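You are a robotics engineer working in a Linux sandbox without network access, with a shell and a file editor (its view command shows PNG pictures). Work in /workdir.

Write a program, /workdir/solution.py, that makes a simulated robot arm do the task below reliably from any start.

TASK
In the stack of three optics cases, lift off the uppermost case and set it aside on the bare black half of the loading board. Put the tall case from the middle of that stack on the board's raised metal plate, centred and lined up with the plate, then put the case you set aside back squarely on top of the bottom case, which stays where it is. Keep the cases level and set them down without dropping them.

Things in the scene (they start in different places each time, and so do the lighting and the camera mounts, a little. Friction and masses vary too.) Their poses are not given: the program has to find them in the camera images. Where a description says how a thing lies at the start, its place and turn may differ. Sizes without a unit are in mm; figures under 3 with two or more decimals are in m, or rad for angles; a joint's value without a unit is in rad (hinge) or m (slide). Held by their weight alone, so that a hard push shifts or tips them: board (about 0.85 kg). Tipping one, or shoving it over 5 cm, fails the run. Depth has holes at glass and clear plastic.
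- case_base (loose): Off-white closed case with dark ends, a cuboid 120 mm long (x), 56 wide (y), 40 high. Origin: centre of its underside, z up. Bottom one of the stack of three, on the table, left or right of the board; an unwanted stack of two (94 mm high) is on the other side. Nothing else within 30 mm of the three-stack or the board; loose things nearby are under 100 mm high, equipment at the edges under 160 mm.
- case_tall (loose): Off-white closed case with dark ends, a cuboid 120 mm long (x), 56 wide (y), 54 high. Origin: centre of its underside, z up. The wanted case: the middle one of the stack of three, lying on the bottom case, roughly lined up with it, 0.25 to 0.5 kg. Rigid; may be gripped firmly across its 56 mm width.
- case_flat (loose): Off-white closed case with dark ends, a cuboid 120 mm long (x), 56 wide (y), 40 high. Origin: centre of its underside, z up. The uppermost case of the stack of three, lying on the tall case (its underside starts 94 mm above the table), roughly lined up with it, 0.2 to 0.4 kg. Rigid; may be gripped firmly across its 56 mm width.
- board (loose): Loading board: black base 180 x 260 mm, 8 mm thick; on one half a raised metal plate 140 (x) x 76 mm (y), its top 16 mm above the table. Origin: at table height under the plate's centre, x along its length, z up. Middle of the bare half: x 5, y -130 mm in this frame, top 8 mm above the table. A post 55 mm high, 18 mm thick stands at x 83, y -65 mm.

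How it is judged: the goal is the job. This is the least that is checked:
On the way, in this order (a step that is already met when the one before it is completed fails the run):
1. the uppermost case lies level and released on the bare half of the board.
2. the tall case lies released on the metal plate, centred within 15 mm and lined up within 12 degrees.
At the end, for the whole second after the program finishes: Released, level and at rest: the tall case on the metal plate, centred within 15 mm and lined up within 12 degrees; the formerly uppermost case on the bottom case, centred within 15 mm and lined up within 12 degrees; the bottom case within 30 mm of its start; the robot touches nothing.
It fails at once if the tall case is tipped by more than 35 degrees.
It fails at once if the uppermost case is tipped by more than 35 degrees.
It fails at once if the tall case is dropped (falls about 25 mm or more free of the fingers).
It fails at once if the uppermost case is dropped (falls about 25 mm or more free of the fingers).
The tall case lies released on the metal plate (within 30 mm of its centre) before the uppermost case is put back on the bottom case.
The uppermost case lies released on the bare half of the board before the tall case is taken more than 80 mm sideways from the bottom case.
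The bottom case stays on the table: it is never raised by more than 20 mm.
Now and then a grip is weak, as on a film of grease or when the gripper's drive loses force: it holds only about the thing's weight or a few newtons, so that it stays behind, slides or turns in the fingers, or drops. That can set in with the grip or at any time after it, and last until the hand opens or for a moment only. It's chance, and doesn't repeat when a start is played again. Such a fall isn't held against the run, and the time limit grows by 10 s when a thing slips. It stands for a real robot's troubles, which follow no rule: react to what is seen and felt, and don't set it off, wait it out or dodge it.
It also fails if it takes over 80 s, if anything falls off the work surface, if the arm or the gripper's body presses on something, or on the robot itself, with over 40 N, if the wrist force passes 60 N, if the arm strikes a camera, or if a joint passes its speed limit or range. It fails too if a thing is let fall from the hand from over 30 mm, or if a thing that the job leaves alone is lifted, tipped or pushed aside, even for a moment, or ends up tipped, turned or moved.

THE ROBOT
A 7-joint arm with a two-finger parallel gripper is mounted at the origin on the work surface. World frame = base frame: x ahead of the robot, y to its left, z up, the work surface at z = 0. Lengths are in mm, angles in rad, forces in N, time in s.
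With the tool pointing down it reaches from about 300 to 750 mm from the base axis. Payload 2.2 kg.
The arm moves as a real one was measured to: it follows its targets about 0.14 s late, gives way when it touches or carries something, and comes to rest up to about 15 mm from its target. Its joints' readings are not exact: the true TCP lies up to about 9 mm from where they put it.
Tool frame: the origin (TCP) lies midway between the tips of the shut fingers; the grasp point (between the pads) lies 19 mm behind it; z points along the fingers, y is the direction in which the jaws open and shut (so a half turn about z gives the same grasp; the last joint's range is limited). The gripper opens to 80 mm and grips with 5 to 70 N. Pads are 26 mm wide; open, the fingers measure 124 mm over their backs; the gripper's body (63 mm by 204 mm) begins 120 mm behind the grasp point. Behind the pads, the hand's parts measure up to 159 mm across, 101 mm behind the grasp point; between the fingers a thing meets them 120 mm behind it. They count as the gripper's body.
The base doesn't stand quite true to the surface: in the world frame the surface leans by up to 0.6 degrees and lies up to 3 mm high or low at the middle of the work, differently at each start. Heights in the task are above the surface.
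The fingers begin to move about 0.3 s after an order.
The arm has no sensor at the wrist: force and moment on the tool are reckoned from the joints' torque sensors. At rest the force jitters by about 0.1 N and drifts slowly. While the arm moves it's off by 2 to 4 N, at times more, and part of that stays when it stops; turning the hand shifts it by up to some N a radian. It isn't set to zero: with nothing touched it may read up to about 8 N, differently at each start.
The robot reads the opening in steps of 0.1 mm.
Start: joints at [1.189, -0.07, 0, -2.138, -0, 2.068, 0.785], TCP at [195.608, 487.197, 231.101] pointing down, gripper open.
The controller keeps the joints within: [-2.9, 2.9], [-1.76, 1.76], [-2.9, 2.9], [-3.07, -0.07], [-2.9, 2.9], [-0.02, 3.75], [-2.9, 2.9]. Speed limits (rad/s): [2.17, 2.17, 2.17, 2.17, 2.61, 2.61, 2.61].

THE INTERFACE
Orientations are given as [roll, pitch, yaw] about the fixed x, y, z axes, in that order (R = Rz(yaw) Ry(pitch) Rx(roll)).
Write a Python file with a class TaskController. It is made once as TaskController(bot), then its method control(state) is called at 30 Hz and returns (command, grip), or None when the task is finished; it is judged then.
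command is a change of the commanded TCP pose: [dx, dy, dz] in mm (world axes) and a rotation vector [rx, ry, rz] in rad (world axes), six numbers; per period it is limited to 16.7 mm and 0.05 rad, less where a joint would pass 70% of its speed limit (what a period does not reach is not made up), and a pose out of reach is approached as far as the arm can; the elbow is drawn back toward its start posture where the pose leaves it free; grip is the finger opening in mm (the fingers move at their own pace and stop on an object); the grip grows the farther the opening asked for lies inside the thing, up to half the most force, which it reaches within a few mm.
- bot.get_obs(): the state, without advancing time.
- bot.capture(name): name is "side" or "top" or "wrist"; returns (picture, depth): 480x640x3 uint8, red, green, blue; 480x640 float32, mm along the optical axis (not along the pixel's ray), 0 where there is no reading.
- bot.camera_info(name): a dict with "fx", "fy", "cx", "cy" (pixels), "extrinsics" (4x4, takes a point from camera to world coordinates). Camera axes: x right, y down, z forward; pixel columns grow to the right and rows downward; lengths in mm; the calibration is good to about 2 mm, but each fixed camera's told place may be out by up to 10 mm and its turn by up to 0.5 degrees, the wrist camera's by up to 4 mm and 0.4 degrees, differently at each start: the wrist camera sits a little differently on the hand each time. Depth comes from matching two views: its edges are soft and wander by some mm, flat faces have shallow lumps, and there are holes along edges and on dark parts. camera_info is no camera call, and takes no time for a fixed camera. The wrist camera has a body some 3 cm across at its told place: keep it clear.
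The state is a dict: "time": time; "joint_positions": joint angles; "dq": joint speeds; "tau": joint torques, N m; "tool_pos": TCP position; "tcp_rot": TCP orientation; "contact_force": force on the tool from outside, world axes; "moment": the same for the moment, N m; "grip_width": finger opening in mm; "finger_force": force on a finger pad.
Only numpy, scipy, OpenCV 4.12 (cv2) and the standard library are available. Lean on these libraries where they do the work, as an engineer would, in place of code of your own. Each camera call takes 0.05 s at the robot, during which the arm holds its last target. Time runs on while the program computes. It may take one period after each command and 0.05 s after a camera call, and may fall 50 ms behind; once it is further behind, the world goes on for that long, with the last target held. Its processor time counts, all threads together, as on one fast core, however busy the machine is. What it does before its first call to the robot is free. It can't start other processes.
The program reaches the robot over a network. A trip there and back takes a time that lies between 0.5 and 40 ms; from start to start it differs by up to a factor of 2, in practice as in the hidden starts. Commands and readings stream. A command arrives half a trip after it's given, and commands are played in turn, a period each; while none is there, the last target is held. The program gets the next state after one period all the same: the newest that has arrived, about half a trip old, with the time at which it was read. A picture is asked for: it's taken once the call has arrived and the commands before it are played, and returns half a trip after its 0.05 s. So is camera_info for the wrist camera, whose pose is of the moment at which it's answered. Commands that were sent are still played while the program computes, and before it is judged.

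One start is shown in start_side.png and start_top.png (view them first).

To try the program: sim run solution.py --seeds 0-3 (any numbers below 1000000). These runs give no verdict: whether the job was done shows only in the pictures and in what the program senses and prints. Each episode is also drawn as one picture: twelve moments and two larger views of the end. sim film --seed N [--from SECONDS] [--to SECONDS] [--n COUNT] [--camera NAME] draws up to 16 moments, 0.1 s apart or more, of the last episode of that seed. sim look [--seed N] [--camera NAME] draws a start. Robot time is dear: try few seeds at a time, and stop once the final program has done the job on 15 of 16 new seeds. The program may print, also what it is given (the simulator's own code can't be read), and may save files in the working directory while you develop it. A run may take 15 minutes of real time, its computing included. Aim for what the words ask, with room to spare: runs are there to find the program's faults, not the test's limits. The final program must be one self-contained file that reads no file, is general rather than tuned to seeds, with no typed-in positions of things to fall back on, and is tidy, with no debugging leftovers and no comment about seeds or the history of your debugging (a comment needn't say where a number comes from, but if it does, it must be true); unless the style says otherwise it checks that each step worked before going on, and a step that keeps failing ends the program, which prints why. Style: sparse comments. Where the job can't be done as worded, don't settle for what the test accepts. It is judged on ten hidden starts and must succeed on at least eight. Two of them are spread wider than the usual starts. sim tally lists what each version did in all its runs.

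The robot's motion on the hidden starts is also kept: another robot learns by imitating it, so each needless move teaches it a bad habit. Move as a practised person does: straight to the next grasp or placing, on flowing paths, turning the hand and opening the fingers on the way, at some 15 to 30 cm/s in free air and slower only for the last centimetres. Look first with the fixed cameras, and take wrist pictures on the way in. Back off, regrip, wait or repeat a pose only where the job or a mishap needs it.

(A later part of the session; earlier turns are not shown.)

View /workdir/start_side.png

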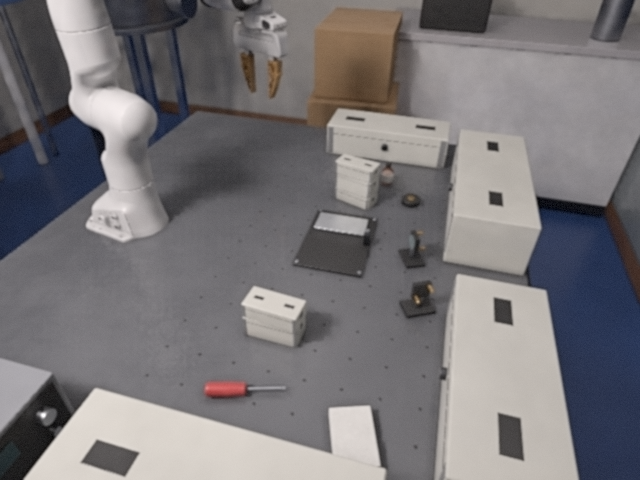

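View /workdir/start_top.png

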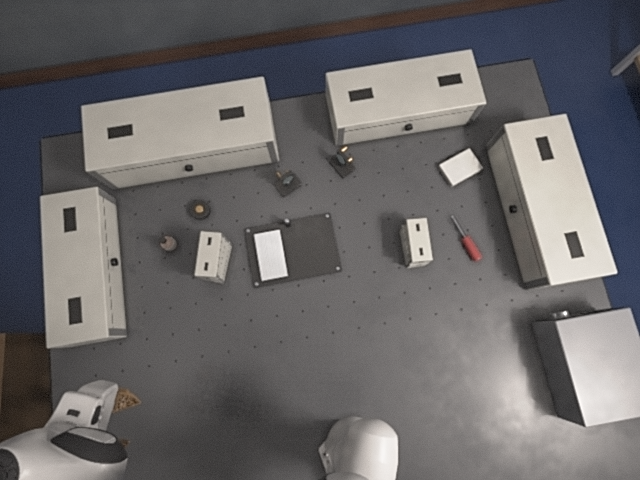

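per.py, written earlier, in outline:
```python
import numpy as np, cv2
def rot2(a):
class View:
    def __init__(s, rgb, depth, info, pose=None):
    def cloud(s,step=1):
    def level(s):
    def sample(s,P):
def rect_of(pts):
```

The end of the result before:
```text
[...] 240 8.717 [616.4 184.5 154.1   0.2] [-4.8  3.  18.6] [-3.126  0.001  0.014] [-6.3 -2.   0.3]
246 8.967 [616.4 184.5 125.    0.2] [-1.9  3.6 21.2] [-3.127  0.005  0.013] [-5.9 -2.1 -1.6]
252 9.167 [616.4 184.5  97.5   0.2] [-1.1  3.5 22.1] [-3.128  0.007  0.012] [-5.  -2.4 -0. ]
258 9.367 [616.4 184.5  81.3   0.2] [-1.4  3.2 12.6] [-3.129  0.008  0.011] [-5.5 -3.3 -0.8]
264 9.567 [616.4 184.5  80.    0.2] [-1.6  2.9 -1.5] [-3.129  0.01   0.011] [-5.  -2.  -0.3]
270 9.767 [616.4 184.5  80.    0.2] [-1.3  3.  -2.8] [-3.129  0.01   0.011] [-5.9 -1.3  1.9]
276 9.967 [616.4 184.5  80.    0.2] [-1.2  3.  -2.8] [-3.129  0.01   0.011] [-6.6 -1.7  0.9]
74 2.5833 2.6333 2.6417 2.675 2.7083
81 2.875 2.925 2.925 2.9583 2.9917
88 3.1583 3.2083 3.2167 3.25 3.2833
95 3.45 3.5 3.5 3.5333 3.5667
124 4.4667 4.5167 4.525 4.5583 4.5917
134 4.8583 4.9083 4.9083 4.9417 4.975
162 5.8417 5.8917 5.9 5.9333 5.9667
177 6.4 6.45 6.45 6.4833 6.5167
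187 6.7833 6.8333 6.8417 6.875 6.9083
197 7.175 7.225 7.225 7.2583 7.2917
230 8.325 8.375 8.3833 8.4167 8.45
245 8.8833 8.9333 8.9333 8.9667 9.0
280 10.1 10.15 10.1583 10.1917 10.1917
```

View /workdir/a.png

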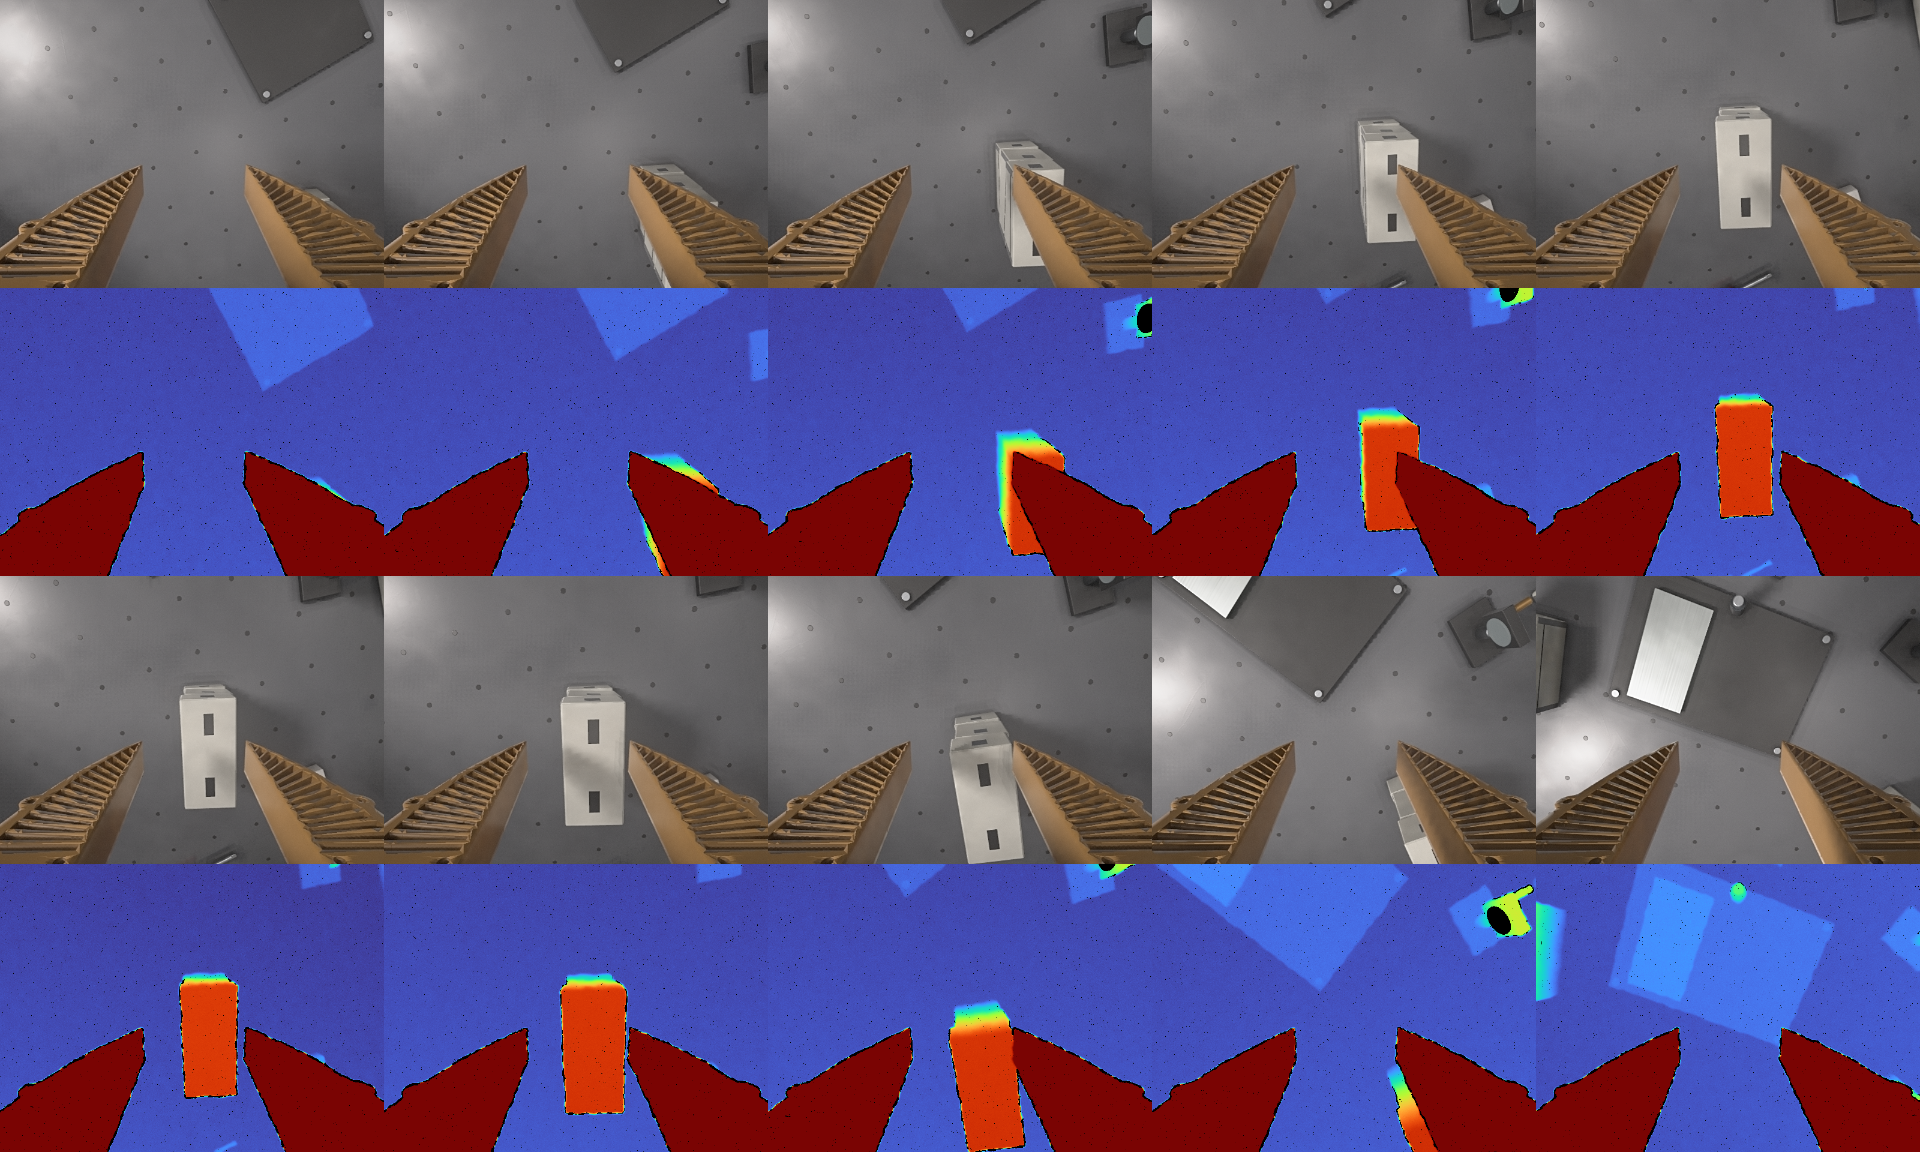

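```bash
cd /workdir; cat > fit.py <<'E'
from per import *
from scipy.spatial.transform import Rotation as Ro, Slerp
def pose(st):
    T=np.eye(4); T[:3,:3]=Ro.from_euler('xyz',st['tcp_rot']).as_matrix(); T[:3,3]=st['tool_pos']; return T
def lift(xy,z): return np.concatenate([xy,np.broadcast_to(np.asarray(z)[...,None],xy.shape[:-1]+(1,))],-1)
def fit_face(v,guess,size,bright=False,reach=24):
    x,y,z,yaw=guess; c=np.array([x,y]); half=np.array(size)/2
    g=np.stack(np.meshgrid(np.linspace(-.8,.8,25),np.linspace(-.7,.7,11)),-1)*half
    pts=[];nrm=[]
    for ax in (0,1):
        for sg in (-1,1):
            t=np.linspace(-1,1,int(size[1-ax]/4))*(half[1-ax]-6)
            p=np.zeros((len(t),2)); p[:,ax]=sg*half[ax]; p[:,1-ax]=t; n=np.zeros_like(p); n[:,ax]=sg
            pts.append(p); nrm.append(n)
    pts=np.vstack(pts); nrm=np.vstack(nrm)
    for reach in (reach,12,8):
        R=rot2(yaw)
        rise,gray=v.sample(lift(g@R.T+c,z)); ok=abs(rise)<(15 if reach>12 else 4)
        if ok.sum()<30: return None
        z+=np.median(rise[ok]); white=np.median(gray[ok])
        s=np.arange(-reach,reach+.1,.5)
        rise,gray=v.sample(lift((pts[:,None]+s[None,:,None]*nrm[:,None])@R.T+c,z))
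        if bright:
            seen=~(rise>5)&(gray>0); ins=seen&(gray>.65*white)&(rise>-5); out=seen&(gray<=.65*white)&(rise<3)
        else: ins=abs(rise)<3; out=rise<=-3
        cost=np.cumsum(out,1)+np.cumsum(ins[:,::-1],1)[:,::-1]
        k=np.argmin(cost,1)[:,None]; idx=np.arange(len(s))
        a=np.where(ins&(idx<=k),s,-99).max(1); b=np.where(out&(idx>=k),s,99).min(1)
        ok=b-a<5; e=((a+b)/2)[ok]; p=pts[ok]; n=nrm[ok]
        if ok.sum()<10: return None
        A=np.c_[n,(p[:,0]*n[:,1]-p[:,1]*n[:,0])/50,np.ones(len(n))]; w=np.ones(len(e))
        for _ in range(5):
            d=np.linalg.solve(A.T@(A*w[:,None])+np.diag([.01,.01,.01,1]),A.T@(w*e)); r=e-A@d; w=1/(1+(r/1.5)**2)
        c=c+R@d[:2]; yaw+=d[2]/50
    good=abs(r)<2.5
    return np.array([*c,z,yaw]),d[3],[int((good&(n[:,ax]==sg)).sum()) for ax in (0,1) for sg in (-1,1)],r.std(),[round(np.median(e[n[:,ax]==sg]),1) for ax in (0,1) for sg in (-1,1)]
if __name__=='__main__':
  import pickle,glob,warnings; warnings.simplefilter('ignore')
  np.set_printoptions(precision=3,suppress=True,linewidth=200,legacy='1.25')
  for f in sorted(glob.glob('data/probe*')):
    log,pics,(p,b,k)=pickle.load(open(f,'rb')); print(f,p,b,k)
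    sts={s['time']:s for s,_ in log}
    for q in pics: sts[q[3]['time']]=q[3]; sts[q[4]['time']]=q[4]
    ts=sorted(sts); Ts=np.array([pose(sts[t]) for t in ts]); sl=Slerp(ts,Ro.from_matrix(Ts[:,:3,:3]))
    def at(t):
        T=np.eye(4); T[:3,:3]=sl(min(t,ts[-1])).as_matrix(); T[:3,3]=[np.interp(t,ts,Ts[:,i,3]) for i in range(3)]; return T
    X=np.linalg.inv(pose(pics[6][4]))@pics[6][1]['extrinsics']; print(X)
    for i,(im,inf,t0,o1,o2,n) in enumerate(pics):
        print(i,'vel',((at(t0+.03)-at(t0))[:3,3]/.03).round(),'info-o2',(inf['extrinsics']-pose(o2)@X)[:3,3].round(1))
        for dt in (0,.03,.06):
            v=View(*im,inf,at(t0+dt)@X)
            if 2<=i<=7: print('   ',dt,'case',fit_face(v,[p[0],p[1],134,p[2]],(120,56)))
            if i>=8: print('   ',dt,'plate',fit_face(v,[b[0],b[1],16,b[2]],(140,76),True))
E
python3 fit.py
```

```text
data/probe446.pkl [ 446.021 -280.464    1.861] [503.646  98.571   2.946] [-0.001  0.008 10.052]
[[   0.      -0.967   -0.253   74.388]
 [   1.      -0.       0.001   -5.255]
 [  -0.001   -0.253    0.967 -184.896]
 [   0.       0.       0.       1.   ]]
0 vel [  90. -281.   -3.] info-o2 [ 0.  0. -0.]
1 vel [  76. -213.  -12.] info-o2 [ 0. -0. -0.]
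2 vel [  62. -180.   -4.] info-o2 [ 0.  0. -0.]
    0 case (array([ 443.804, -290.967,  139.208,    1.891]), -1.6467618784305427, [4, 14, 30, 30], 0.542058878215959, [-0.5, -1.8, -1.8, -1.8])
    0.03 case (array([ 446.173, -296.176,  139.054,    1.896]), -1.6545215446563826, [4, 14, 30, 30], 0.5458266276293542, [-0.2, -1.8, -1.8, -1.8])
    0.06 case (array([ 448.396, -301.466,  138.934,    1.9  ]), -1.6324445927233195, [4, 14, 30, 30], 0.547296564715167, [-0.5, -1.8, -1.8, -1.8])
3 vel [  45. -129.   -2.] info-o2 [-0.  0. -0.]
    0 case (array([ 443.004, -290.749,  138.892,    1.891]), -1.6848576463308689, [14, 14, 30, 30], 0.5832602199641443, [-1.5, -1.8, -1.8, -1.8])
    0.03 case (array([ 444.531, -294.618,  138.879,    1.895]), -1.6703026085140098, [14, 14, 30, 30], 0.58726394183832, [-1.5, -1.5, -1.8, -1.8])
    0.06 case (array([ 446.083, -298.539,  138.799,    1.898]), -1.6546035952953233, [14, 14, 30, 30], 0.6021859492147125, [-1.5, -1.5, -1.8, -1.8])
4 vel [-1. -2.  2.] info-o2 [ 0. -0. -0.]
    0 case (array([ 443.461, -292.461,  138.958,    1.89 ]), -1.7134371935428088, [14, 14, 30, 30], 0.5624726013095612, [-1.2, -1.2, -1.8, -2.0])
    0.03 case (array([ 443.416, -292.515,  139.024,    1.89 ]), -1.706479590396203, [14, 14, 30, 30], 0.5645323464009404, [-1.2, -1.2, -1.8, -2.0])
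    0.06 case (array([ 443.407, -292.617,  139.083,    1.89 ]), -1.706479590396203, [14, 14, 30, 30], 0.5645323464009404, [-1.2, -1.2, -1.8, -2.0])
5 vel [ 14. -11. -47.] info-o2 [ 0.  0. -0.]
    0 case (array([ 443.287, -292.333,  138.989,    1.885]), -1.801678494010564, [14, 14, 30, 30], 0.49898160423261595, [-1.8, -1.8, -1.8, -2.0])
    0.03 case (array([ 443.732, -292.718,  137.601,    1.885]), -1.8108721958139733, [14, 14, 30, 30], 0.4753310994941023, [-1.8, -1.8, -1.8, -2.2])
    0.06 case (array([ 444.163, -293.1  ,  136.194,    1.885]), -1.8029247862723634, [14, 14, 30, 30], 0.5132380640902884, [-1.8, -1.8, -1.8, -2.0])
6 vel [ 0.  0. -0.] info-o2 [-0.  0.  0.]
    0 case (array([ 443.542, -292.295,  138.979,    1.891]), -1.5280193829008155, [14, 14, 30, 30], 0.5234493167426809, [-1.0, -1.2, -1.8, -1.8])
    0.03 case (array([ 443.586, -292.271,  138.948,    1.889]), -1.5530409750304681, [14, 14, 30, 30], 0.5334044023850418, [-1.2, -1.2, -1.8, -1.8])
    0.06 case (array([ 443.567, -292.283,  138.964,    1.892]), -1.533706706220267, [14, 14, 30, 30], 0.5215636172133411, [-1.0, -1.2, -1.8, -1.8])
7 vel [ 57. 237. -10.] info-o2 [ 0.  0. -0.]
    0 case (array([ 444.256, -291.587,  139.536,    1.89 ]), -1.3013575358657825, [13, 14, 30, 8], 0.5959792662881145, [-1.2, -1.2, -1.2, -1.8])
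    0.03 case (array([ 446.917, -284.681,  139.142,    1.909]), -1.3391860651025984, [14, 14, 30, 8], 0.5746454473850822, [-1.2, -1.2, -1.2, -1.8])
    0.06 case (array([ 449.472, -277.698,  138.839,    1.929]), -1.330993036669766, [14, 14, 30, 8], 0.5355724227973412, [-1.2, -1.2, -1.2, -1.8])
8 vel [ 56. 355.  21.] info-o2 [ 0.  0. -0.]
    0 plate (array([500.254,  87.606,  20.933,   2.949]), -0.5420428367108728, [17, 0, 5, 27], 1.1501815220510323, [-0.8, nan, -0.2, -0.8])
    0.03 plate (array([495.44 ,  98.841,  21.472,   2.98 ]), -0.454205812979352, [16, 0, 5, 27], 1.1230321853393845, [-0.8, nan, -0.2, -0.8])
    0.06 plate (array([491.053, 109.557,  22.099,   3.007]), -0.4148451279316691, [16, 0, 6, 27], 1.4114538981408693, [-0.2, nan, -0.2, -0.2])
9 vel [ 12. 317.   2.] info-o2 [0. 0. 0.]
    0 plate (array([502.394,  89.575,  22.199,   2.948]), -0.2747958254387018, [19, 19, 35, 35], 0.07560045508765631, [-0.2, -0.2, -0.2, -0.2])
    0.03 plate (array([499.701,  99.301,  22.155,   2.976]), -0.27027774221408146, [19, 19, 35, 35], 0.06910105281142105, [-0.2, -0.2, -0.2, -0.2])
    0.06 plate (array([497.093, 108.514,  22.264,   3.   ]), -0.27935676383786734, [19, 19, 35, 35], 0.08033905160350274, [-0.2, -0.2, -0.2, -0.2])
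10 vel [ 1. -3.  0.] info-o2 [-0.  0. -0.]
    0 plate (array([503.92 ,  91.754,  23.672,   2.946]), -0.27243398820970866, [19, 19, 35, 35], 0.24472241425001107, [0.2, -0.2, -0.2, -0.2])
    0.03 plate (array([503.771,  91.698,  23.722,   2.946]), -0.2937029528441303, [19, 19, 35, 35], 0.18251134631545554, [-0.2, -0.2, -0.2, -0.2])
    0.06 plate (array([503.87 ,  91.579,  23.835,   2.947]), -0.2884077277778099, [19, 19, 35, 35], 0.19251529307040546, [-0.2, -0.2, -0.2, -0.2])
11 vel [  10.    6. -135.] info-o2 [-0. -0. -0.]
    0 plate (array([503.665,  92.044,  23.517,   2.946]), -0.29867046254002005, [19, 19, 35, 35], 0.1451443895883873, [-0.2, -0.2, -0.2, -0.2])
    0.03 plate (array([503.941,  92.274,  19.448,   2.947]), -0.3090369237141713, [19, 19, 35, 35], 0.1668882810360087, [-0.2, -0.2, -0.2, -0.2])
    0.06 plate (array([504.031,  92.465,  15.36 ,   2.947]), -0.30210538443934626, [19, 19, 35, 35], 0.17916592929335276, [-0.2, -0.2, -0.2, -0.2])
12 vel [ 0. -0.  0.] info-o2 [ 0. -0. -0.]
    0 plate (array([503.314,  93.251,  23.083,   2.948]), -0.2894717060891027, [19, 19, 35, 35], 0.12719711382001425, [-0.2, -0.2, -0.2, -0.2])
    0.03 plate (array([503.314,  93.251,  23.085,   2.948]), -0.2894717060891027, [19, 19, 35, 35], 0.12719711382001425, [-0.2, -0.2, -0.2, -0.2])
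    0.06 plate (array([503.304,  93.23 ,  23.088,   2.948]), -0.2807601091058074, [19, 19, 35, 35], 0.13553475123261227, [-0.2, -0.2, -0.2, -0.2])
data/probe565.pkl [ 565.283 -240.417    1.224] [616.442 184.492   0.178] [-0.011  0.007 -3.227]
[[   0.      -0.967   -0.253   74.386]
 [   1.      -0.       0.001   -5.252]
 [  -0.001   -0.253    0.967 -184.896]
 [   0.       0.       0.       1.   ]]
0 vel [ 132. -262.  -11.] info-o2 [-0.  0. -0.]
1 vel [ 115. -198.   -5.] info-o2 [0. 0. 0.]
2 vel [  94. -190.   -7.] info-o2 [-0.  0. -0.]
    0 case (array([ 569.397, -259.616,  138.635,    1.264]), -1.1673238536575323, [9, 8, 4, 22], 0.6165780065488863, [-0.8, -1.8, -1.2, -0.8])
    0.03 case (array([ 572.391, -265.172,  138.489,    1.261]), -1.281415631158445, [10, 8, 4, 21], 1.0947924137964569, [-1.5, -1.2, -1.5, -1.2])
    0.06 case (array([ 575.12 , -270.885,  138.467,    1.263]), -1.2832109667474918, [10, 10, 3, 21], 0.5528413532244378, [-1.5, -1.2, -1.8, -1.2])
3 vel [  65. -119.   -4.] info-o2 [-0.  0. -0.]
    0 case (array([ 569.71 , -260.942,  138.072,    1.263]), -1.2751928973105229, [14, 14, 8, 28], 0.7440941907547743, [-1.2, -1.2, -1.2, -1.2])
    0.03 case (array([ 571.625, -264.572,  137.97 ,    1.264]), -1.2981936688804674, [14, 14, 8, 28], 0.7514182393348485, [-1.2, -1.2, -1.2, -1.2])
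    0.06 case (array([ 573.44 , -268.118,  137.785,    1.262]), -1.3626780801536262, [14, 14, 8, 28], 0.7428477503786255, [-1.5, -1.2, -1.2, -1.2])
4 vel [ 5.  4. -4.] info-o2 [-0. -0. -0.]
    0 case (array([ 570.211, -261.746,  137.947,    1.259]), -1.6080634245457839, [14, 14, 30, 30], 0.5508290901928423, [-1.2, -1.8, -1.8, -1.8])
    0.03 case (array([ 570.38 , -261.517,  137.766,    1.258]), -1.6241314529798738, [14, 14, 30, 30], 0.5597351077596405, [-1.2, -1.5, -1.8, -1.8])
    0.06 case (array([ 570.543, -261.273,  137.678,    1.258]), -1.6487471625241246, [14, 14, 30, 30], 0.552860607477026, [-1.2, -1.5, -1.8, -1.8])
5 vel [  0.   2. -36.] info-o2 [ 0.  0. -0.]
    0 case (array([ 570.237, -261.715,  137.832,    1.258]), -1.5830983374309169, [11, 14, 30, 30], 0.7289478638977577, [-1.2, -1.2, -1.8, -1.8])
    0.03 case (array([ 570.212, -261.667,  136.75 ,    1.259]), -1.5985207451715853, [11, 14, 30, 30], 0.7190400885014936, [-1.2, -1.2, -1.8, -1.8])
    0.06 case (array([ 570.195, -261.549,  135.547,    1.258]), -1.5908626557616046, [11, 14, 30, 30], 0.7348705608661387, [-1.2, -1.2, -1.8, -1.8])
6 vel [ 0. -0. -4.] info-o2 [-0.  0.  0.]
    0 case (array([ 570.363, -261.432,  137.903,    1.26 ]), -1.557008559770531, [14, 14, 30, 30], 0.4822788085892016, [-1.2, -1.2, -1.8, -1.8])
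    0.03 case (array([ 570.367, -261.46 ,  137.776,    1.261]), -1.5379095185457625, [14, 14, 30, 30], 0.4725174036881081, [-1.2, -1.2, -1.8, -1.8])
    0.06 case (array([ 570.417, -261.416,  137.644,    1.261]), -1.5348613411648218, [14, 14, 30, 30], 0.4725923997449736, [-1.2, -1.2, -1.8, -1.8])
7 vel [ 51. 269.   4.] info-o2 [-0.  0. -0.]
    0 case (array([ 571.074, -260.44 ,  138.292,    1.257]), -1.4731523990194642, [13, 14, 22, 30], 0.6380985784718433, [-0.8, -1.2, -2.0, -1.8])
    0.03 case (array([ 571.386, -252.205,  138.455,    1.237]), -1.4744416908347637, [14, 14, 22, 30], 0.6374020791137414, [-1.2, -0.8, -2.0, -1.8])
    0.06 case (array([ 571.671, -243.927,  138.669,    1.221]), -1.445786038073221, [14, 14, 22, 30], 0.6695051403638131, [-0.8, -0.8, -2.0, -1.8])
8 vel [ 42. 398.  19.] info-o2 [-0.  0. -0.]
    0 plate None
    0.03 plate (array([628.35 , 172.841,  18.509,   0.154]), -0.027735385041332165, [19, 0, 15, 0], 0.15951897747256485, [-1.2, nan, -1.8, nan])
    0.06 plate (array([635.693, 183.51 ,  19.087,   0.13 ]), 0.0023497945016400287, [19, 0, 14, 0], 0.22182594991525661, [0.2, nan, 0.2, nan])
9 vel [ 12. 357.  40.] info-o2 [ 0. -0. -0.]
    0 plate (array([622.154, 163.437,  19.11 ,   0.176]), -0.43097802323563705, [19, 19, 35, 35], 0.24507671292861646, [-0.5, -0.2, -0.2, -0.2])
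    0.03 plate (array([625.577, 173.496,  20.37 ,   0.151]), -0.403155186393278, [19, 19, 35, 35], 0.23733735665462644, [-0.5, -0.2, -0.2, -0.5])
    0.06 plate (array([628.773, 183.301,  21.666,   0.129]), -0.4643145307832605, [19, 19, 35, 35], 0.23839531043869516, [-0.8, -0.2, -0.8, -0.2])
10 vel [-0. -0.  0.] info-o2 [ 0. -0. -0.]
    0 plate (array([624.101, 165.7  ,  20.066,   0.177]), -0.3567015663265016, [19, 19, 35, 35], 0.265905133333275, [-0.2, -0.8, -0.2, -0.2])
    0.03 plate (array([624.089, 165.694,  20.067,   0.177]), -0.3546107047592474, [19, 19, 35, 35], 0.25982249099985055, [-0.2, -0.8, -0.2, -0.2])
    0.06 plate (array([624.089, 165.694,  20.066,   0.177]), -0.3546107047592474, [19, 19, 35, 35], 0.25982249099985055, [-0.2, -0.8, -0.2, -0.2])
11 vel [  13.    3. -137.] info-o2 [0. 0. 0.]
    0 plate (array([624.021, 165.862,  19.984,   0.176]), -0.3753148109931935, [19, 19, 35, 35], 0.24428787052853418, [-0.2, -0.8, -0.2, -0.2])
    0.03 plate (array([624.413, 165.922,  15.867,   0.175]), -0.3774406917054055, [19, 19, 35, 35], 0.2505964637625722, [-0.8, -0.8, -0.2, -0.2])
    0.06 plate (array([624.63 , 165.92 ,  11.697,   0.175]), -0.3733997638374808, [19, 19, 35, 35], 0.23692463087858245, [-0.2, -0.8, -0.2, -0.2])
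12 vel [-0.  0.  0.] info-o2 [ 0.  0. -0.]
    0 plate (array([623.65 , 166.762,  19.64 ,   0.175]), -0.41591674133231554, [19, 19, 21, 35], 0.24630352030126287, [-0.8, -0.8, -0.2, -0.2])
    0.03 plate (array([623.649, 166.769,  19.659,   0.175]), -0.42101917557931356, [19, 19, 21, 35], 0.2472729448243476, [-0.8, -0.8, -0.2, -0.2])
    0.06 plate (array([623.645, 166.752,  19.671,   0.174]), -0.4278158856684857, [19, 19, 21, 35], 0.2479757893363556, [-0.8, -0.8, -0.2, -0.2])
```

```bash
cd /workdir; cat > solution.py <<'E'
"""Move the middle case of a stack of three to the board's plate and restack the top one.

Lengths in mm. Things are tracked by the 4x4 pose of their top face (x along, z up).
A hand pose is (x, y, z, roll, pitch, yaw), with zero roll and pitch pointing down.
"""
from collections import deque
from dataclasses import dataclass

import cv2
import numpy as np
from scipy.spatial.transform import Rotation

DT = 1 / 30
CASE, PLATE = (120, 56), (140, 76)
FLAT_HEIGHT, TALL_HEIGHT, STACK_HEIGHT = 40, 54, 134
PLATE_HEIGHT, CLUTTER_HEIGHT = 16, 100
BARE, POST = (5, -130, -8), (83, -65, 39)       # from the middle of the plate's top

OPEN, SHUT = 80, 44
TIP_ABOVE_UNDERSIDE = 12
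SPEED, CLIMB, CREEP, ACCEL = 270, 170, 35, 650
LEVER = 230                                     # mm of travel that count as one rad of turn
CLEARANCE, FOOTPRINT = 22, 80
ARM_LAG, EXPOSURE = 0.17, 0.05
WRIST_RANGE = 2.6
ATTEMPTS = 5


class Failure(Exception):
    """The job can't go on."""


class Mishap(Exception):
    """This attempt at moving a case went wrong."""


def wrap(angle, period=2 * np.pi):
    return (angle + period / 2) % period - period / 2


def frame(position, yaw=0.0, pitch=0.0, roll=0.0):
    pose = np.eye(4)
    pose[:3, :3] = Rotation.from_euler("xyz", [roll, pitch, yaw]).as_matrix()
    pose[:3, 3] = position
    return pose


def hand_frame(hand):
    return frame(hand[:3], hand[5], hand[4], hand[3])


def yaw_of(pose):
    return np.arctan2(pose[1, 0], pose[0, 0])


def tilt_of(pose):
    return np.arccos(min(pose[2, 2], 1.0))


def levelled(pose):
    return frame(pose[:3, 3], yaw_of(pose))


def apply(pose, points):
    return points @ pose[:3, :3].T + pose[:3, 3]


def grid(length, width, nx, ny):
    x, y = np.meshgrid(np.linspace(-length, length, nx) / 2, np.linspace(-width, width, ny) / 2)
    return np.stack([x, y, np.zeros_like(x)], -1)


def gap(a, b):
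    return np.linalg.norm(a[:2, 3] - b[:2, 3])


def wrist_angle(position, yaw):
    return np.arctan2(position[1], position[0]) - yaw + np.pi / 4


def yaw_choices(position, yaw):
    options = wrap(yaw, np.pi) + np.pi * np.arange(-1, 3)
    return [a for a in options if abs(wrist_angle(position, a)) < WRIST_RANGE]


# ---------------------------------------------------------------- vision

class View:
    def __init__(self, images, info, pose):
        self.gray = cv2.cvtColor(images[0], cv2.COLOR_RGB2GRAY)
        self.depth = images[1]
        self.focal = np.array([info["fx"], info["fy"]])
        self.centre = np.array([info["cx"], info["cy"]])
        self.pose = np.array(pose, float)

    def cloud(self, step=1):
        depth = self.depth[::step, ::step]
        depth = np.where(depth > 0, depth, np.nan)[..., None]
        rows, cols = np.mgrid[:self.depth.shape[0]:step, :self.depth.shape[1]:step]
        rays = (np.stack([cols, rows], -1) - self.centre) / self.focal
        return apply(self.pose, np.concatenate([rays * depth, depth], -1))

    def pixels(self, face, points):
        local = apply(np.linalg.inv(self.pose) @ face, points)
        return (local[..., :2] / local[..., 2:] * self.focal + self.centre).astype(np.float32), local[..., 2]

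    def seen(self, face, points):
        """What the rays through a 2D array of points hit, in the face's frame (nan if unknown)."""
        pixels, distance = self.pixels(face, points)
        depth = cv2.remap(self.depth, pixels, None, cv2.INTER_NEAREST)
        eye = (np.linalg.inv(face) @ self.pose)[:3, 3]
        return eye + (points - eye) * np.where(depth > 0, depth / distance, np.nan)[..., None]

    def brightness(self, face, points):
        return cv2.remap(self.gray, self.pixels(face, points)[0], None, cv2.INTER_LINEAR)


def robust_solve(matrix, values, scale, start, damping=1e-6):
    solution = np.array(start, float)
    for _ in range(6):
        weighted = matrix.T / (1 + ((values - matrix @ solution) / scale) ** 2) ** 2
        solution = np.linalg.solve(weighted @ matrix + np.eye(len(solution)) * damping, weighted @ values)
    return solution


def fit_plane(view, face, size, slack, noise, tilting):
    points = view.seen(face, grid(0.8 * size[0], 0.7 * size[1], 25, 11)).reshape(-1, 3)
    points = points[abs(points[:, 2]) < slack]
    if len(points) < 40:
        return None
    level = np.median(points[:, 2])
    if not tilting:
        return face @ frame([0, 0, level])
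    matrix, plane = np.c_[points[:, :2], np.ones(len(points))], [0, 0, level]
    for scale in (slack, noise):
        plane = robust_solve(matrix, points[:, 2], scale, plane)
    return face @ frame([0, 0, plane[2]], pitch=-np.arctan(plane[0]), roll=np.arctan(plane[1]))


def outline(size):
    points, normals = [], []
    for axis in (0, 1):
        for sign in (-1, 1):
            for along in np.linspace(-1, 1, size[1 - axis] // 4) * (size[1 - axis] / 2 - 6):
                normals.append(sign * np.eye(3)[axis])
                points.append(normals[-1] * size[axis] / 2 + along * np.eye(3)[1 - axis])
    return np.array(points), np.array(normals)


def fit_face(view, face, size, slack=15, noise=3.0, tilting=False):
    """Refine the pose of a partly hidden rectangular face from its depth edges, or return None."""
    points, normals = outline(size)
    for reach in (26, 14, 8):
        face = fit_plane(view, face, size, slack, noise, tilting)
        if face is None:
            return None
        slack = max(slack / 2, 2 * noise)
        steps = np.arange(-reach, reach + 0.1, 0.5)
        height = view.seen(face, points[:, None] + steps[:, None] * normals[:, None])[..., 2]
        on, off = abs(height) < noise, height <= -noise
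        split = steps[np.argmin(off.cumsum(1) - on.cumsum(1), axis=1)][:, None]
        last_on = np.where(on & (steps <= split), steps, -np.inf).max(1)
        first_off = np.where(off & (steps > split), steps, np.inf).min(1)
        found = first_off - last_on < 2 * noise
        if found.sum() < 12:
            return None
        p, n, offset = points[found], normals[found], (last_on[found] + first_off[found]) / 2
        # Unknowns: shift along, shift across, turn, and how far the soft edges swell.
        matrix = np.c_[n[:, :2], np.cross(p, n)[:, 2] / 50, np.ones(len(n))]
        move = np.zeros(4)
        for scale in (reach, noise):
            move = robust_solve(matrix, offset, scale, move, np.array([0.01, 0.01, 0.01, 2]))
        face = face @ frame([move[0], move[1], 0], move[2] / 50)
    good = abs(offset - matrix @ move) < noise
    ends, sides = abs(n[good, :2]).sum(0)
    return face if ends >= 6 and sides >= 14 and good.mean() > 0.7 and abs(move[3]) < 1.3 * noise else None


def bounding_frame(points):
    centre, (length, width), angle = cv2.minAreaRect(points[:, :2].astype(np.float32))
    if length < width:
        length, width, angle = width, length, angle + 90
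    return frame([*centre, np.median(points[:, 2])], np.radians(angle)), np.array([length, width])


def regions(mask, least):
    count, labels, stats, _ = cv2.connectedComponentsWithStats(mask.astype(np.uint8), connectivity=4)
    return [labels == i for i in range(1, count) if stats[i, cv2.CC_STAT_AREA] >= least]


def heights_above_table(cloud):
    points = cloud[::6, ::6].reshape(-1, 3)
    points = points[(points[:, 0] > 100) & (np.hypot(*points[:, :2].T) < 800) & (abs(points[:, 2]) < 35)]
    matrix, plane = np.c_[points[:, :2], np.ones(len(points))], [0, 0, np.median(points[:, 2])]
    for scale in (12, 4):
        plane = robust_solve(matrix, points[:, 2], scale, plane)
    return cloud[..., 2] - cloud[..., :2] @ plane[:2] - plane[2]


def find_stack(view, cloud, height):
    best, least = None, 45
    for region in regions(abs(height - STACK_HEIGHT) < 10, 200):
        face, size = bounding_frame(cloud[region])
        error = abs(size - CASE).sum() + 2 * abs(np.median(height[region]) - STACK_HEIGHT)
        if error < least and np.hypot(*face[:2, 3]) < 850:
            best, least = face, error
    refined = None if best is None else fit_face(view, best, CASE, noise=6)
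    return best if refined is None else refined


def find_board(view, cloud, height):
    """The plate is a bright rectangle of its size with a dark step, 8 mm lower, beside it."""
    best, most = None, 0.6
    low = ~(abs(height) > 35)
    bare = grid(150, 110, 15, 11) + BARE
    for threshold in range(50, 250, 10):
        mask = cv2.morphologyEx(((view.gray > threshold) & low).astype(np.uint8), cv2.MORPH_OPEN, np.ones((3, 3)))
        for contour in cv2.findContours(mask, cv2.RETR_LIST, cv2.CHAIN_APPROX_NONE)[0]:
            if not 400 < cv2.contourArea(contour) < 5000:
                continue
            points = cloud[contour[:, 0, 1], contour[:, 0, 0]]
            face, size = bounding_frame(points[np.isfinite(points[:, 0])])
            if abs(size - PLATE).max() > 12:
                continue
            for turn in (0, np.pi):
                plate = fit_plane(view, face @ frame([0, 0, 0], turn), PLATE, 15, 6, False)
                if plate is not None:
                    step = np.mean(abs(view.seen(plate, bare)[..., 2] - BARE[2]) < 4.5)
                    dark = np.mean(view.brightness(plate, bare) < threshold)
                    shade = np.median(view.brightness(plate, bare)) / threshold
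                    score = step + dark - shade / 2 - abs(size - PLATE).sum() / 40
                    if score > most:
                        best, most = plate, score
    return best


def find_clutter(cloud, height, stack, plate):
    """Tops of the other things. Thin and clear parts read low, so none counts as under 100 mm."""
    mask = cv2.morphologyEx(((height > 28) & (height < 200)).astype(np.uint8), cv2.MORPH_OPEN, np.ones((2, 2)))
    points, height = cloud[mask > 0], height[mask > 0]
    points[:, 2] += np.maximum(CLUTTER_HEIGHT - height, 0)
    on_stack = (abs(apply(np.linalg.inv(stack), points)[:, :2]) < np.add(CASE, 70) / 2).all(1)
    on_post = np.linalg.norm(apply(np.linalg.inv(plate), points)[:, :2] - POST[:2], axis=1) < 30
    reach = np.hypot(*points[:, :2].T)
    return points[~on_stack & ~on_post & (reach > 200) & (reach < 900)][::3]


def find_cases(view, floor, ceiling):
    """All case tops between two heights that face roughly upward."""
    cloud = view.cloud(4)
    normals = np.cross(np.gradient(cloud, axis=0), np.gradient(cloud, axis=1))
    upward = abs(normals[..., 2]) > 0.75 * np.linalg.norm(normals, axis=-1)
    faces = []
    for region in regions(upward & (cloud[..., 2] > floor) & (cloud[..., 2] < ceiling), 80):
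        face, size = bounding_frame(cloud[region])
        if 80 < size[0] < 135 and 35 < size[1] < 70:
            faces.append(fit_face(view, face, CASE, slack=35, tilting=True))
    return [face for face in faces if face is not None]


# ---------------------------------------------------------------- motion

def pursue(velocity, error, top_speed):
    distance = np.linalg.norm(error)
    speed = min(top_speed, np.sqrt(1.5 * ACCEL * distance), 9 * distance)
    change = error * speed / max(distance, 1e-9) - velocity
    return velocity + change * min(1, ACCEL * DT / max(np.linalg.norm(change), 1e-9))


class Arm:
    """Steers a smooth reference pose and trims away the arm's friction and sag."""

    SCALE = np.array([1, 1, 1, LEVER, LEVER, LEVER])
    SIDEWAYS = [0, 1, 3, 4, 5]
    TRIM_LIMIT = np.array([18, 18, 25, 0.06, 0.06, 0.06])

    def __init__(self, state):
        self.ref = np.array([0, 0, 0, 0, 0, state["tcp_rot"][2]], float)
        self.forces = deque(maxlen=3)
        self.sense(state)
        self.ref, self.sent = self.hand.copy(), self.hand.copy()
        self.velocity, self.trim = np.zeros(6), np.zeros(6)
        self.history = deque([(self.time, *self.ref)], maxlen=20)
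        self.grip = OPEN

    def sense(self, state):
        roll, pitch, yaw = state["tcp_rot"]
        self.hand = np.array([*state["tool_pos"], wrap(roll - np.pi), pitch, self.ref[5] + wrap(yaw - self.ref[5])])
        self.time, self.width, self.squeeze = state["time"], state["grip_width"], state["finger_force"]
        self.forces.append(state["contact_force"][2])
        self.push = np.mean(self.forces)

    def expected(self, lag=ARM_LAG):
        history = np.array(self.history).T
        return np.array([np.interp(self.time - lag, history[0], row) for row in history[1:]])

    def step(self, goal, speed=SPEED, climb=CLIMB, trim_level=True, trim_height=True):
        error, side = (goal - self.ref) * self.SCALE, self.SIDEWAYS
        self.velocity[side] = pursue(self.velocity[side], error[side], speed)
        self.velocity[2:3] = pursue(self.velocity[2:3], error[2:3], climb)
        self.ref = self.ref + self.velocity / self.SCALE * DT
        self.history.append((self.time, *self.ref))

        expected = self.expected()
        rate = (expected - self.expected(ARM_LAG + 0.1)) * self.SCALE / 0.1
        gain = np.full(6, 3.0 * trim_level * (np.linalg.norm(rate[side]) < 70))
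        gain[2] = 3.0 * trim_height * (abs(rate[2]) < 50)
        self.trim += gain * (expected - self.hand) * DT
        if np.linalg.norm(rate[side]) > 150:
            self.trim[side] *= 0.93
        self.trim = np.clip(self.trim, -self.TRIM_LIMIT, self.TRIM_LIMIT)

        previous, self.sent = self.sent, self.ref + self.trim
        turn = Rotation.from_euler("xyz", self.sent[3:]) * Rotation.from_euler("xyz", previous[3:]).inv()
        return np.r_[self.sent[:3] - previous[:3], turn.as_rotvec()], self.grip

    def hold(self):
        return self.step(self.ref, trim_level=False, trim_height=False)

    def distance(self, goal):
        return np.linalg.norm((goal - self.hand)[self.SIDEWAYS] * [1, 1, 60, 60, 60])

    def glide(self, goal, obstacles, hang, descend):
        """One step of an arc to just above the goal, and straight down to it if allowed."""
        near = self.distance(goal)
        span = np.linalg.norm(goal[:2] - self.ref[:2])
        ahead = np.linspace(0, span, int(span / 12) + 2)
        path = self.ref[:2] + np.outer(ahead / max(span, 1e-9), goal[:2] - self.ref[:2])
        under = ((path[:, None] - obstacles[:, :2]) ** 2).sum(-1) < FOOTPRINT ** 2
        tops = np.where(under, obstacles[:, 2], goal[2] - hang).max(1) + hang
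        target = goal.copy()
        if not descend:
            floor = tops.max() + CLEARANCE
            target[2] = max(floor, min(max(self.ref[2], floor + 12), floor + 0.5 * (near - 25)))
        blocked = ahead[tops + np.where(ahead < 15, 0.3, 0.7) * CLEARANCE > self.ref[2]]
        speed = SPEED if descend or not len(blocked) else min(SPEED, np.sqrt(ACCEL * blocked[0]))
        return self.step(target, speed)


# ---------------------------------------------------------------- task

@dataclass(eq=False)
class Case:
    name: str
    height: float
    face: np.ndarray


class TaskController:
    def __init__(self, bot):
        self.bot = bot
        self.arm = None
        self.script = self.run()
        self.held = None            # pose of the held case's top in the hand's frame
        self.top_error = None       # what to add to places seen by the fixed camera
        self.dropped = False

    def control(self, state):
        if self.arm is None:
            self.arm = Arm(state)
        self.arm.sense(state)
        try:
            return next(self.script, None)
        except Failure as reason:
            print(f"Stopped: {reason}")
            return None

    def run(self):
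        self.survey()
        yield from self.transfer(self.flat, self.bare_half, tolerance=18)
        yield from self.transfer(self.tall, self.plate_top)
        self.locate_base()
        self.dropped = False
        yield from self.transfer(self.flat, self.base_top)
        if self.dropped:            # the fall may have knocked the tall case
            yield from self.transfer(self.tall, self.plate_top)
        yield from self.withdraw()
        print("Done: the tall case is on the plate and the flat case on the bottom case.")

    # Looking

    def fixed_view(self, name):
        info = self.bot.camera_info(name)
        return View(self.bot.capture(name), info, info["extrinsics"])

    def wrist_view(self):
        arm = self.arm
        time, before = arm.time, arm.hand
        images = self.bot.capture("wrist")
        arm.sense(self.bot.get_obs())
        share = np.clip(1 - EXPOSURE / max(arm.time - time, 1e-3), 0, 1)
        return View(images, self.wrist_info, hand_frame(before + share * (arm.hand - before)) @ self.mount)

    def survey(self):
        self.wrist_info = self.bot.camera_info("wrist")
        self.mount = np.linalg.inv(hand_frame(self.arm.hand)) @ self.wrist_info["extrinsics"]
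        for self.overview in ("top", "side", "top"):
            view = self.fixed_view(self.overview)
            cloud = view.cloud()
            height = heights_above_table(cloud)
            stack, self.plate = find_stack(view, cloud, height), find_board(view, cloud, height)
            if stack is not None and self.plate is not None:
                break
        else:
            raise Failure("the stack of three or the board can't be seen")
        self.clutter = find_clutter(cloud, height, stack, self.plate)
        self.flat = Case("flat case", FLAT_HEIGHT, stack)
        self.tall = Case("tall case", TALL_HEIGHT, stack @ frame([0, 0, -FLAT_HEIGHT]))
        self.base = Case("bottom case", FLAT_HEIGHT, self.tall.face @ frame([0, 0, -TALL_HEIGHT]))
        self.cases = (self.flat, self.tall, self.base)

        # Of the two ways round to grip, take the one with the least turning over the whole job.
        def turning(yaws):
            first = wrist_angle(stack[:3, 3], yaws[0]) - wrist_angle(self.arm.hand, self.arm.hand[5])
            return abs(first) + 5 * abs(yaws[0] - yaws[1])

        self.first_yaw = min(((a, b) for a in yaw_choices(stack[:3, 3], yaw_of(stack))
                              for b in yaw_choices(self.plate[:3, 3], yaw_of(self.plate))), key=turning)[0]

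    def look_at(self, case, view, tilting=False):
        face = fit_face(view, case.face, CASE, slack=20, tilting=tilting or tilt_of(case.face) > 0.05)
        if face is None:
            return False
        if self.top_error is None:
            self.top_error = face[:3, 3] - case.face[:3, 3]
            self.clutter += self.top_error
            for pose in (self.plate, self.tall.face, self.base.face):
                pose[:3, 3] += self.top_error
        case.face = face
        return True

    def locate_base(self):
        view = self.fixed_view(self.overview)
        view.pose[:3, 3] += self.top_error
        face = fit_face(view, self.base.face, CASE, noise=6)
        if face is not None:
            self.base.face = frame([*face[:2, 3], self.base.face[2, 3]], yaw_of(face))

    def look_in_hand(self, view):
        """Update the held case's pose and return how far it has moved in the fingers."""
        hand = view.pose @ np.linalg.inv(self.mount)
        face = fit_face(view, hand @ self.held, CASE, slack=45, tilting=True)
        if face is None:
            return np.inf
        before, self.held = self.held, np.linalg.inv(hand) @ face
        ends = np.array([[50.0, 0, 0], [-50.0, 0, 0]])
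        return abs(apply(self.held, ends) - apply(before, ends))[:, 2].max()

    # Places: each returns the surface to set a case on, refined from a view if given one

    def plate_top(self, view=None):
        face = view and fit_face(view, self.plate, PLATE, slack=7)
        if face is not None:
            self.plate = face
        return self.plate

    def bare_half(self, view=None):
        return self.plate_top(view) @ frame(BARE)

    def base_top(self, view=None):
        if view:
            self.look_at(self.base, view)
        return self.base.face

    # Moving

    def obstacles(self, carried=None):
        tops = [apply(case.face, grid(*CASE, 7, 3).reshape(-1, 3)) for case in self.cases if case is not carried]
        board = np.vstack([grid(180, 260, 5, 7).reshape(-1, 3) + [0, POST[1], 0], POST])
        return np.vstack([self.clutter, apply(self.plate, board), *tops])

    def hand_for(self, face, in_hand, near_yaw):
        """The hand pose that has a face at `in_hand`, the way round that is nearer to `near_yaw`."""
        yaw = min(yaw_choices(face[:3, 3], yaw_of(face)), key=lambda a: abs(a - near_yaw))
        pose = frame(face[:3, 3], yaw) @ np.linalg.inv(in_hand)
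        _, pitch, turn = Rotation.from_matrix(pose[:3, :3]).as_euler("xyz")
        return np.array([*pose[:3, 3], 0, pitch, yaw + wrap(turn - yaw)])

    def transfer(self, case, place, tolerance=8):
        def in_place():
            surface = place()
            return (gap(case.face, surface) < tolerance and tilt_of(case.face) < 0.07
                    and abs(wrap(yaw_of(case.face) - yaw_of(surface), np.pi)) < tolerance / 70
                    and abs(case.face[2, 3] - case.height - surface[2, 3]) < 7)

        shift = 0
        for _ in range(ATTEMPTS):
            try:
                if not (yield from self.reach(case, shift, in_place)):
                    return
                yield from self.grasp(case)
                yield from self.lift(case)
                yield from self.carry(case, place)
                yield from self.release(case)
                if in_place():
                    return
                raise Mishap("it isn't in place")
            except Mishap as mishap:
                reason = str(mishap)
                print(f"{self.arm.time:.1f} s, {case.name}: {reason}")
                if "blocked" in reason:
                    shift = -shift if shift > 0 else 25
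                    yield from self.withdraw()
                elif "lost" in reason:
                    yield from self.search(case)
        raise Failure(f"the {case.name} couldn't be moved in {ATTEMPTS} attempts: {reason}")

    def reach(self, case, shift, in_place):
        """Bring the open fingers round a case. Returns False if it needs no moving."""
        arm = self.arm
        arm.grip = OPEN
        in_hand = frame([-shift, 0, case.height - TIP_ABOVE_UNDERSIDE])
        goal = self.hand_for(case.face, in_hand, self.first_yaw if self.top_error is None else arm.ref[5])
        obstacles = self.obstacles()
        looks, seen, misses, rest, deadline = [75, 25], False, 0, None, arm.time + 9
        while arm.time < deadline:
            near = arm.distance(goal)
            if looks and near < looks[0]:
                looks = [d for d in looks[1:] if d < near]
                seen = self.look_at(case, self.wrist_view())
                if seen and in_place():
                    return False
                if not seen and not looks:
                    looks, misses = [12], misses + 1
                    if misses > 3:
                        raise Mishap("lost from sight")
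                goal, obstacles = self.hand_for(case.face, in_hand, goal[5]), self.obstacles()
                near = arm.distance(goal)
            if rest is None and seen and not looks and near < 9 and arm.width > OPEN - 6:
                rest = arm.push
            if rest is not None:
                if arm.push - rest > 11:
                    raise Mishap("the fingers are blocked")
                if abs(arm.hand[2] - goal[2]) < 9 and near < 5:
                    self.grasp_goal = goal
                    return True
            yield arm.glide(goal, obstacles, 0, rest is not None)
        raise Mishap("the way to it is blocked")

    def grasp(self, case):
        arm = self.arm
        arm.grip, start = SHUT, arm.time
        while arm.squeeze < 20 and arm.time < start + 1.3:
            free = arm.width > CASE[1] + 14
            yield arm.step(self.grasp_goal, trim_level=free, trim_height=free)
        if abs(arm.width - CASE[1]) > 6:
            raise Mishap("lost, the fingers didn't close on it")
        if arm.squeeze < 20:
            yield from self.open_fingers()
            raise Mishap("the grip is weak")
        hand = hand_frame(arm.hand)
        self.held = np.linalg.inv(hand) @ case.face
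        if self.held[0, 0] < 0:
            self.held = self.held @ frame([0, 0, 0], np.pi)

    def check_hold(self, case):
        if self.arm.width < CASE[1] - 6:
            case.face = hand_frame(self.arm.hand) @ self.held
            self.dropped = True
            raise Mishap("lost from the fingers")

    def lift(self, case):
        """Raise the case off its support; if it doesn't follow the fingers, put it back."""
        arm = self.arm
        start, goal, deadline = arm.hand[2], arm.ref + [0, 0, 35, 0, 0, 0], arm.time + 2
        while arm.hand[2] < start + 7 and arm.time < deadline:
            self.check_hold(case)
            yield arm.step(goal, trim_level=False)
        if self.look_in_hand(self.wrist_view()) > 5 and tilt_of(case.face) < 0.05 or arm.squeeze < 12:
            yield from self.set_down(case, self.hand_for(case.face, self.held, arm.ref[5]))
            yield from self.release(case)
            raise Mishap("it slid in the fingers")
        if case is self.tall and gap(case.face, self.base.face) < 20:
            self.base.face[2, 3] = case.face[2, 3] - case.height

    def carry(self, case, place):
        arm = self.arm

        def aim(view, yaw):
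            return self.hand_for(place(view) @ frame([0, 0, case.height]), self.held, yaw)

        goal, obstacles = aim(None, arm.ref[5]), self.obstacles(case)
        looks, deadline, last_look = [120, 60, 20], arm.time + 9, arm.time
        while looks or arm.distance(goal) > 10:
            self.check_hold(case)
            if arm.time > deadline:
                raise Failure(f"the place for the {case.name} is out of reach")
            near = arm.distance(goal)
            if looks and near < looks[0] or arm.squeeze < 12 and arm.time > last_look + 0.3:
                looks, last_look = [d for d in looks if d < near], arm.time
                view = self.wrist_view()
                self.look_in_hand(view)
                goal, obstacles = aim(view, goal[5]), self.obstacles(case)
            yield arm.glide(goal, obstacles, goal[2] - place()[2, 3], False)
        yield from self.set_down(case, goal)

    def set_down(self, case, goal):
        """Lower the case, slowly at the end, until its support takes the weight."""
        arm = self.arm
        target, deadline = goal - [0, 0, 30, 0, 0, 0], arm.time + 5
        pushes = deque([arm.push], maxlen=16)
        while arm.time < deadline:
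            self.check_hold(case)
            above, rise = arm.hand[2] - goal[2], arm.push - np.median(pushes)
            lagging = arm.hand[2] - arm.expected()[2]
            if rise > 9 or above < 4 and (rise > 4.5 or lagging > 6 and arm.ref[2] < goal[2] - 8):
                break
            if above > 4:
                pushes.append(arm.push)
            speed = np.clip(np.sqrt(ACCEL * max(arm.ref[2] - goal[2] - 8, 0)), CREEP, CLIMB)
            yield arm.step(target, climb=speed, trim_level=above > 2, trim_height=above > 8)
        else:
            raise Failure(f"the {case.name} found no support")
        arm.velocity[:] = 0

    def open_fingers(self):
        arm = self.arm
        arm.grip, deadline = OPEN, arm.time + 1.5
        while arm.width < CASE[1] + 8:
            if arm.time > deadline:
                raise Failure("the fingers don't open")
            yield arm.hold()

    def release(self, case):
        yield from self.open_fingers()
        case.face = hand_frame(self.arm.hand) @ self.held
        if not self.look_at(case, self.wrist_view(), tilting=True):
            raise Mishap("lost from sight")

    def withdraw(self):
        arm = self.arm
        goal, deadline = arm.ref.copy(), arm.time + 2
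        goal[2] = arm.hand[2] + 65
        while arm.hand[2] < goal[2] - 12 and arm.time < deadline:
            yield arm.step(goal, trim_level=False)

    def search(self, case):
        """Look down from above where the case was lost."""
        arm = self.arm
        arm.grip = OPEN
        table = self.plate[2, 3] - PLATE_HEIGHT
        others = np.vstack([self.clutter] + [c.face[:3, 3] for c in self.cases if c is not case])
        for back, across in ((50, 0), (130, 70), (130, -70), (-40, 0)):
            spot = apply(frame(case.face[:3, 3], arm.ref[5]), np.array([-back, across, 0]))
            goal = np.array([*spot[:2], table + 190, 0, 0, arm.ref[5]])
            deadline = arm.time + 3
            while np.linalg.norm(goal[:3] - arm.hand[:3]) > 20 and arm.time < deadline:
                clear = arm.hand[2] > min(case.face[2, 3], goal[2] - 30)
                yield arm.step(goal, SPEED if clear else 0)
            faces = [face for face in find_cases(self.wrist_view(), table + 25, arm.hand[2] - 10)
                     if np.linalg.norm(others - face[:3, 3], axis=1).min() > 22]
            if faces:
                case.face = min(faces, key=lambda face: gap(face, case.face))
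                return
        raise Failure(f"the {case.name} can't be found lying upright")
E
cat > dev_tail.py <<'E'

import pickle as _p, glob as _g, time as _t
_Base=TaskController
_ff=fit_face
_FITS=[]
def fit_face(view,face,size,**k):
    r=_ff(view,face,size,**k); _FITS.append((_C.arm.time,getattr(view,'k',-1),face.copy(),size,k,None if r is None else r.copy())); return r
class TaskController(_Base):
    def __init__(s,bot):
        global _C; _C=s
        super().__init__(bot); s.log=[]; s.views=[]
    def phase(s):
        g=s.script; n=''
        while g is not None and g.gi_frame is not None: n=g.gi_code.co_name; g=g.gi_yieldfrom
        return n
    def keep(s,v):
        v.k=len(s.views); s.views.append((s.arm.time,dict(v.__dict__),s.arm.hand.copy())); return v
    def wrist_view(s): return s.keep(super().wrist_view())
    def fixed_view(s,n): return s.keep(super().fixed_view(n))
    def control(s,st):
        try: r=super().control(st)
        except Exception:
            import traceback; traceback.print_exc(); r=None
        ph=s.phase(); a=s.arm
        if r is not None: r=s.meddle(r,ph)
        s.log.append((st,ph,a.ref.copy(),a.trim.copy(),a.hand.copy(),a.grip))
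        if r is None:
            n='data/r_%d_%d.pkl'%tuple(s.base.face[:2,3]); print(n)
            _p.dump(dict(log=s.log,views=s.views,fits=_FITS,mount=s.mount,plate=s.plate,faces=[c.face for c in s.cases],clutter=s.clutter),open(n,'wb'))
            for c,t in((s.tall,s.plate),(s.flat,s.base.face)):
                d=np.linalg.inv(t)@c.face; print(c.name,d[:3,3].round(1),round(np.degrees(wrap(yaw_of(d),np.pi)),1))
        return r
    def meddle(s,r,ph): return r
E
cat > off.py <<'E'
import pickle,numpy as np,time,solution as S
np.set_printoptions(precision=2,suppress=True)
for i in range(6):
    d=pickle.load(open(f'data/g{i}.pkl','rb'))
    for n in('top','side'):
        t=time.process_time()
        v=S.View(d[n][:2],d[n][2],d[n][2]['extrinsics']); c=v.cloud(); h=S.heights_above_table(c)
        a,b=S.find_stack(v,c,h),S.find_board(v,c,h)
        f=lambda a: None if a is None else np.r_[a[:3,3],S.yaw_of(a)]
        print(i,n,f(a),f(b),len(S.find_clutter(c,h,a,b)) if a is not None and b is not None else 0,round(time.process_time()-t,2))
E
OMP_NUM_THREADS=1 python3 off.py
```

```text
0 top [ 531.4  -321.48  140.6     0.6 ] [553.84  -1.64  23.28   0.05] 10777 0.21
0 side [ 538.61 -323.64  127.23    0.6 ] [560.    10.12   6.85   0.02] 7564 0.18
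1 top [ 539.31 -294.12  137.47    2.3 ] [609.5   30.77  22.24  -0.18] 10108 0.13
1 side [ 543.85 -299.72  128.64    2.28] None 0 0.11
2 top [ 445.83 -279.84  140.67    1.89] [503.6   97.87  25.03  -0.19] 11120 0.14
2 side [ 442.62 -289.88  135.09    1.91] None 0 0.13
3 top [ 564.01 -239.56  122.88    1.22] [616.13 184.49   8.66   0.18] 10720 0.14
3 side [ 574.61 -260.82  126.28    1.25] [622.32 173.22   5.27   0.21] 7190 0.14
4 top [549.96 190.56 131.51   1.67] [547.93   9.99  12.25  -0.1 ] 10778 0.15
4 side [551.72 182.62 141.46   1.67] None 0 0.12
5 top [ 537.86 -236.25  132.06    0.24] [660.3   73.24  13.14  -0.17] 10990 0.14
5 side [ 548.8  -247.55  135.06    0.24] [660.02  75.6   16.    -0.11] 9671 0.14
numpy/_core/fromnumeric.py:3860: RuntimeWarning: Mean of empty slice.
  return _methods._mean(a, axis=axis, dtype=dtype,
numpy/_core/_methods.py:144: RuntimeWarning: invalid value encountered in scalar divide
  ret = ret.dtype.type(ret / rcount)
```

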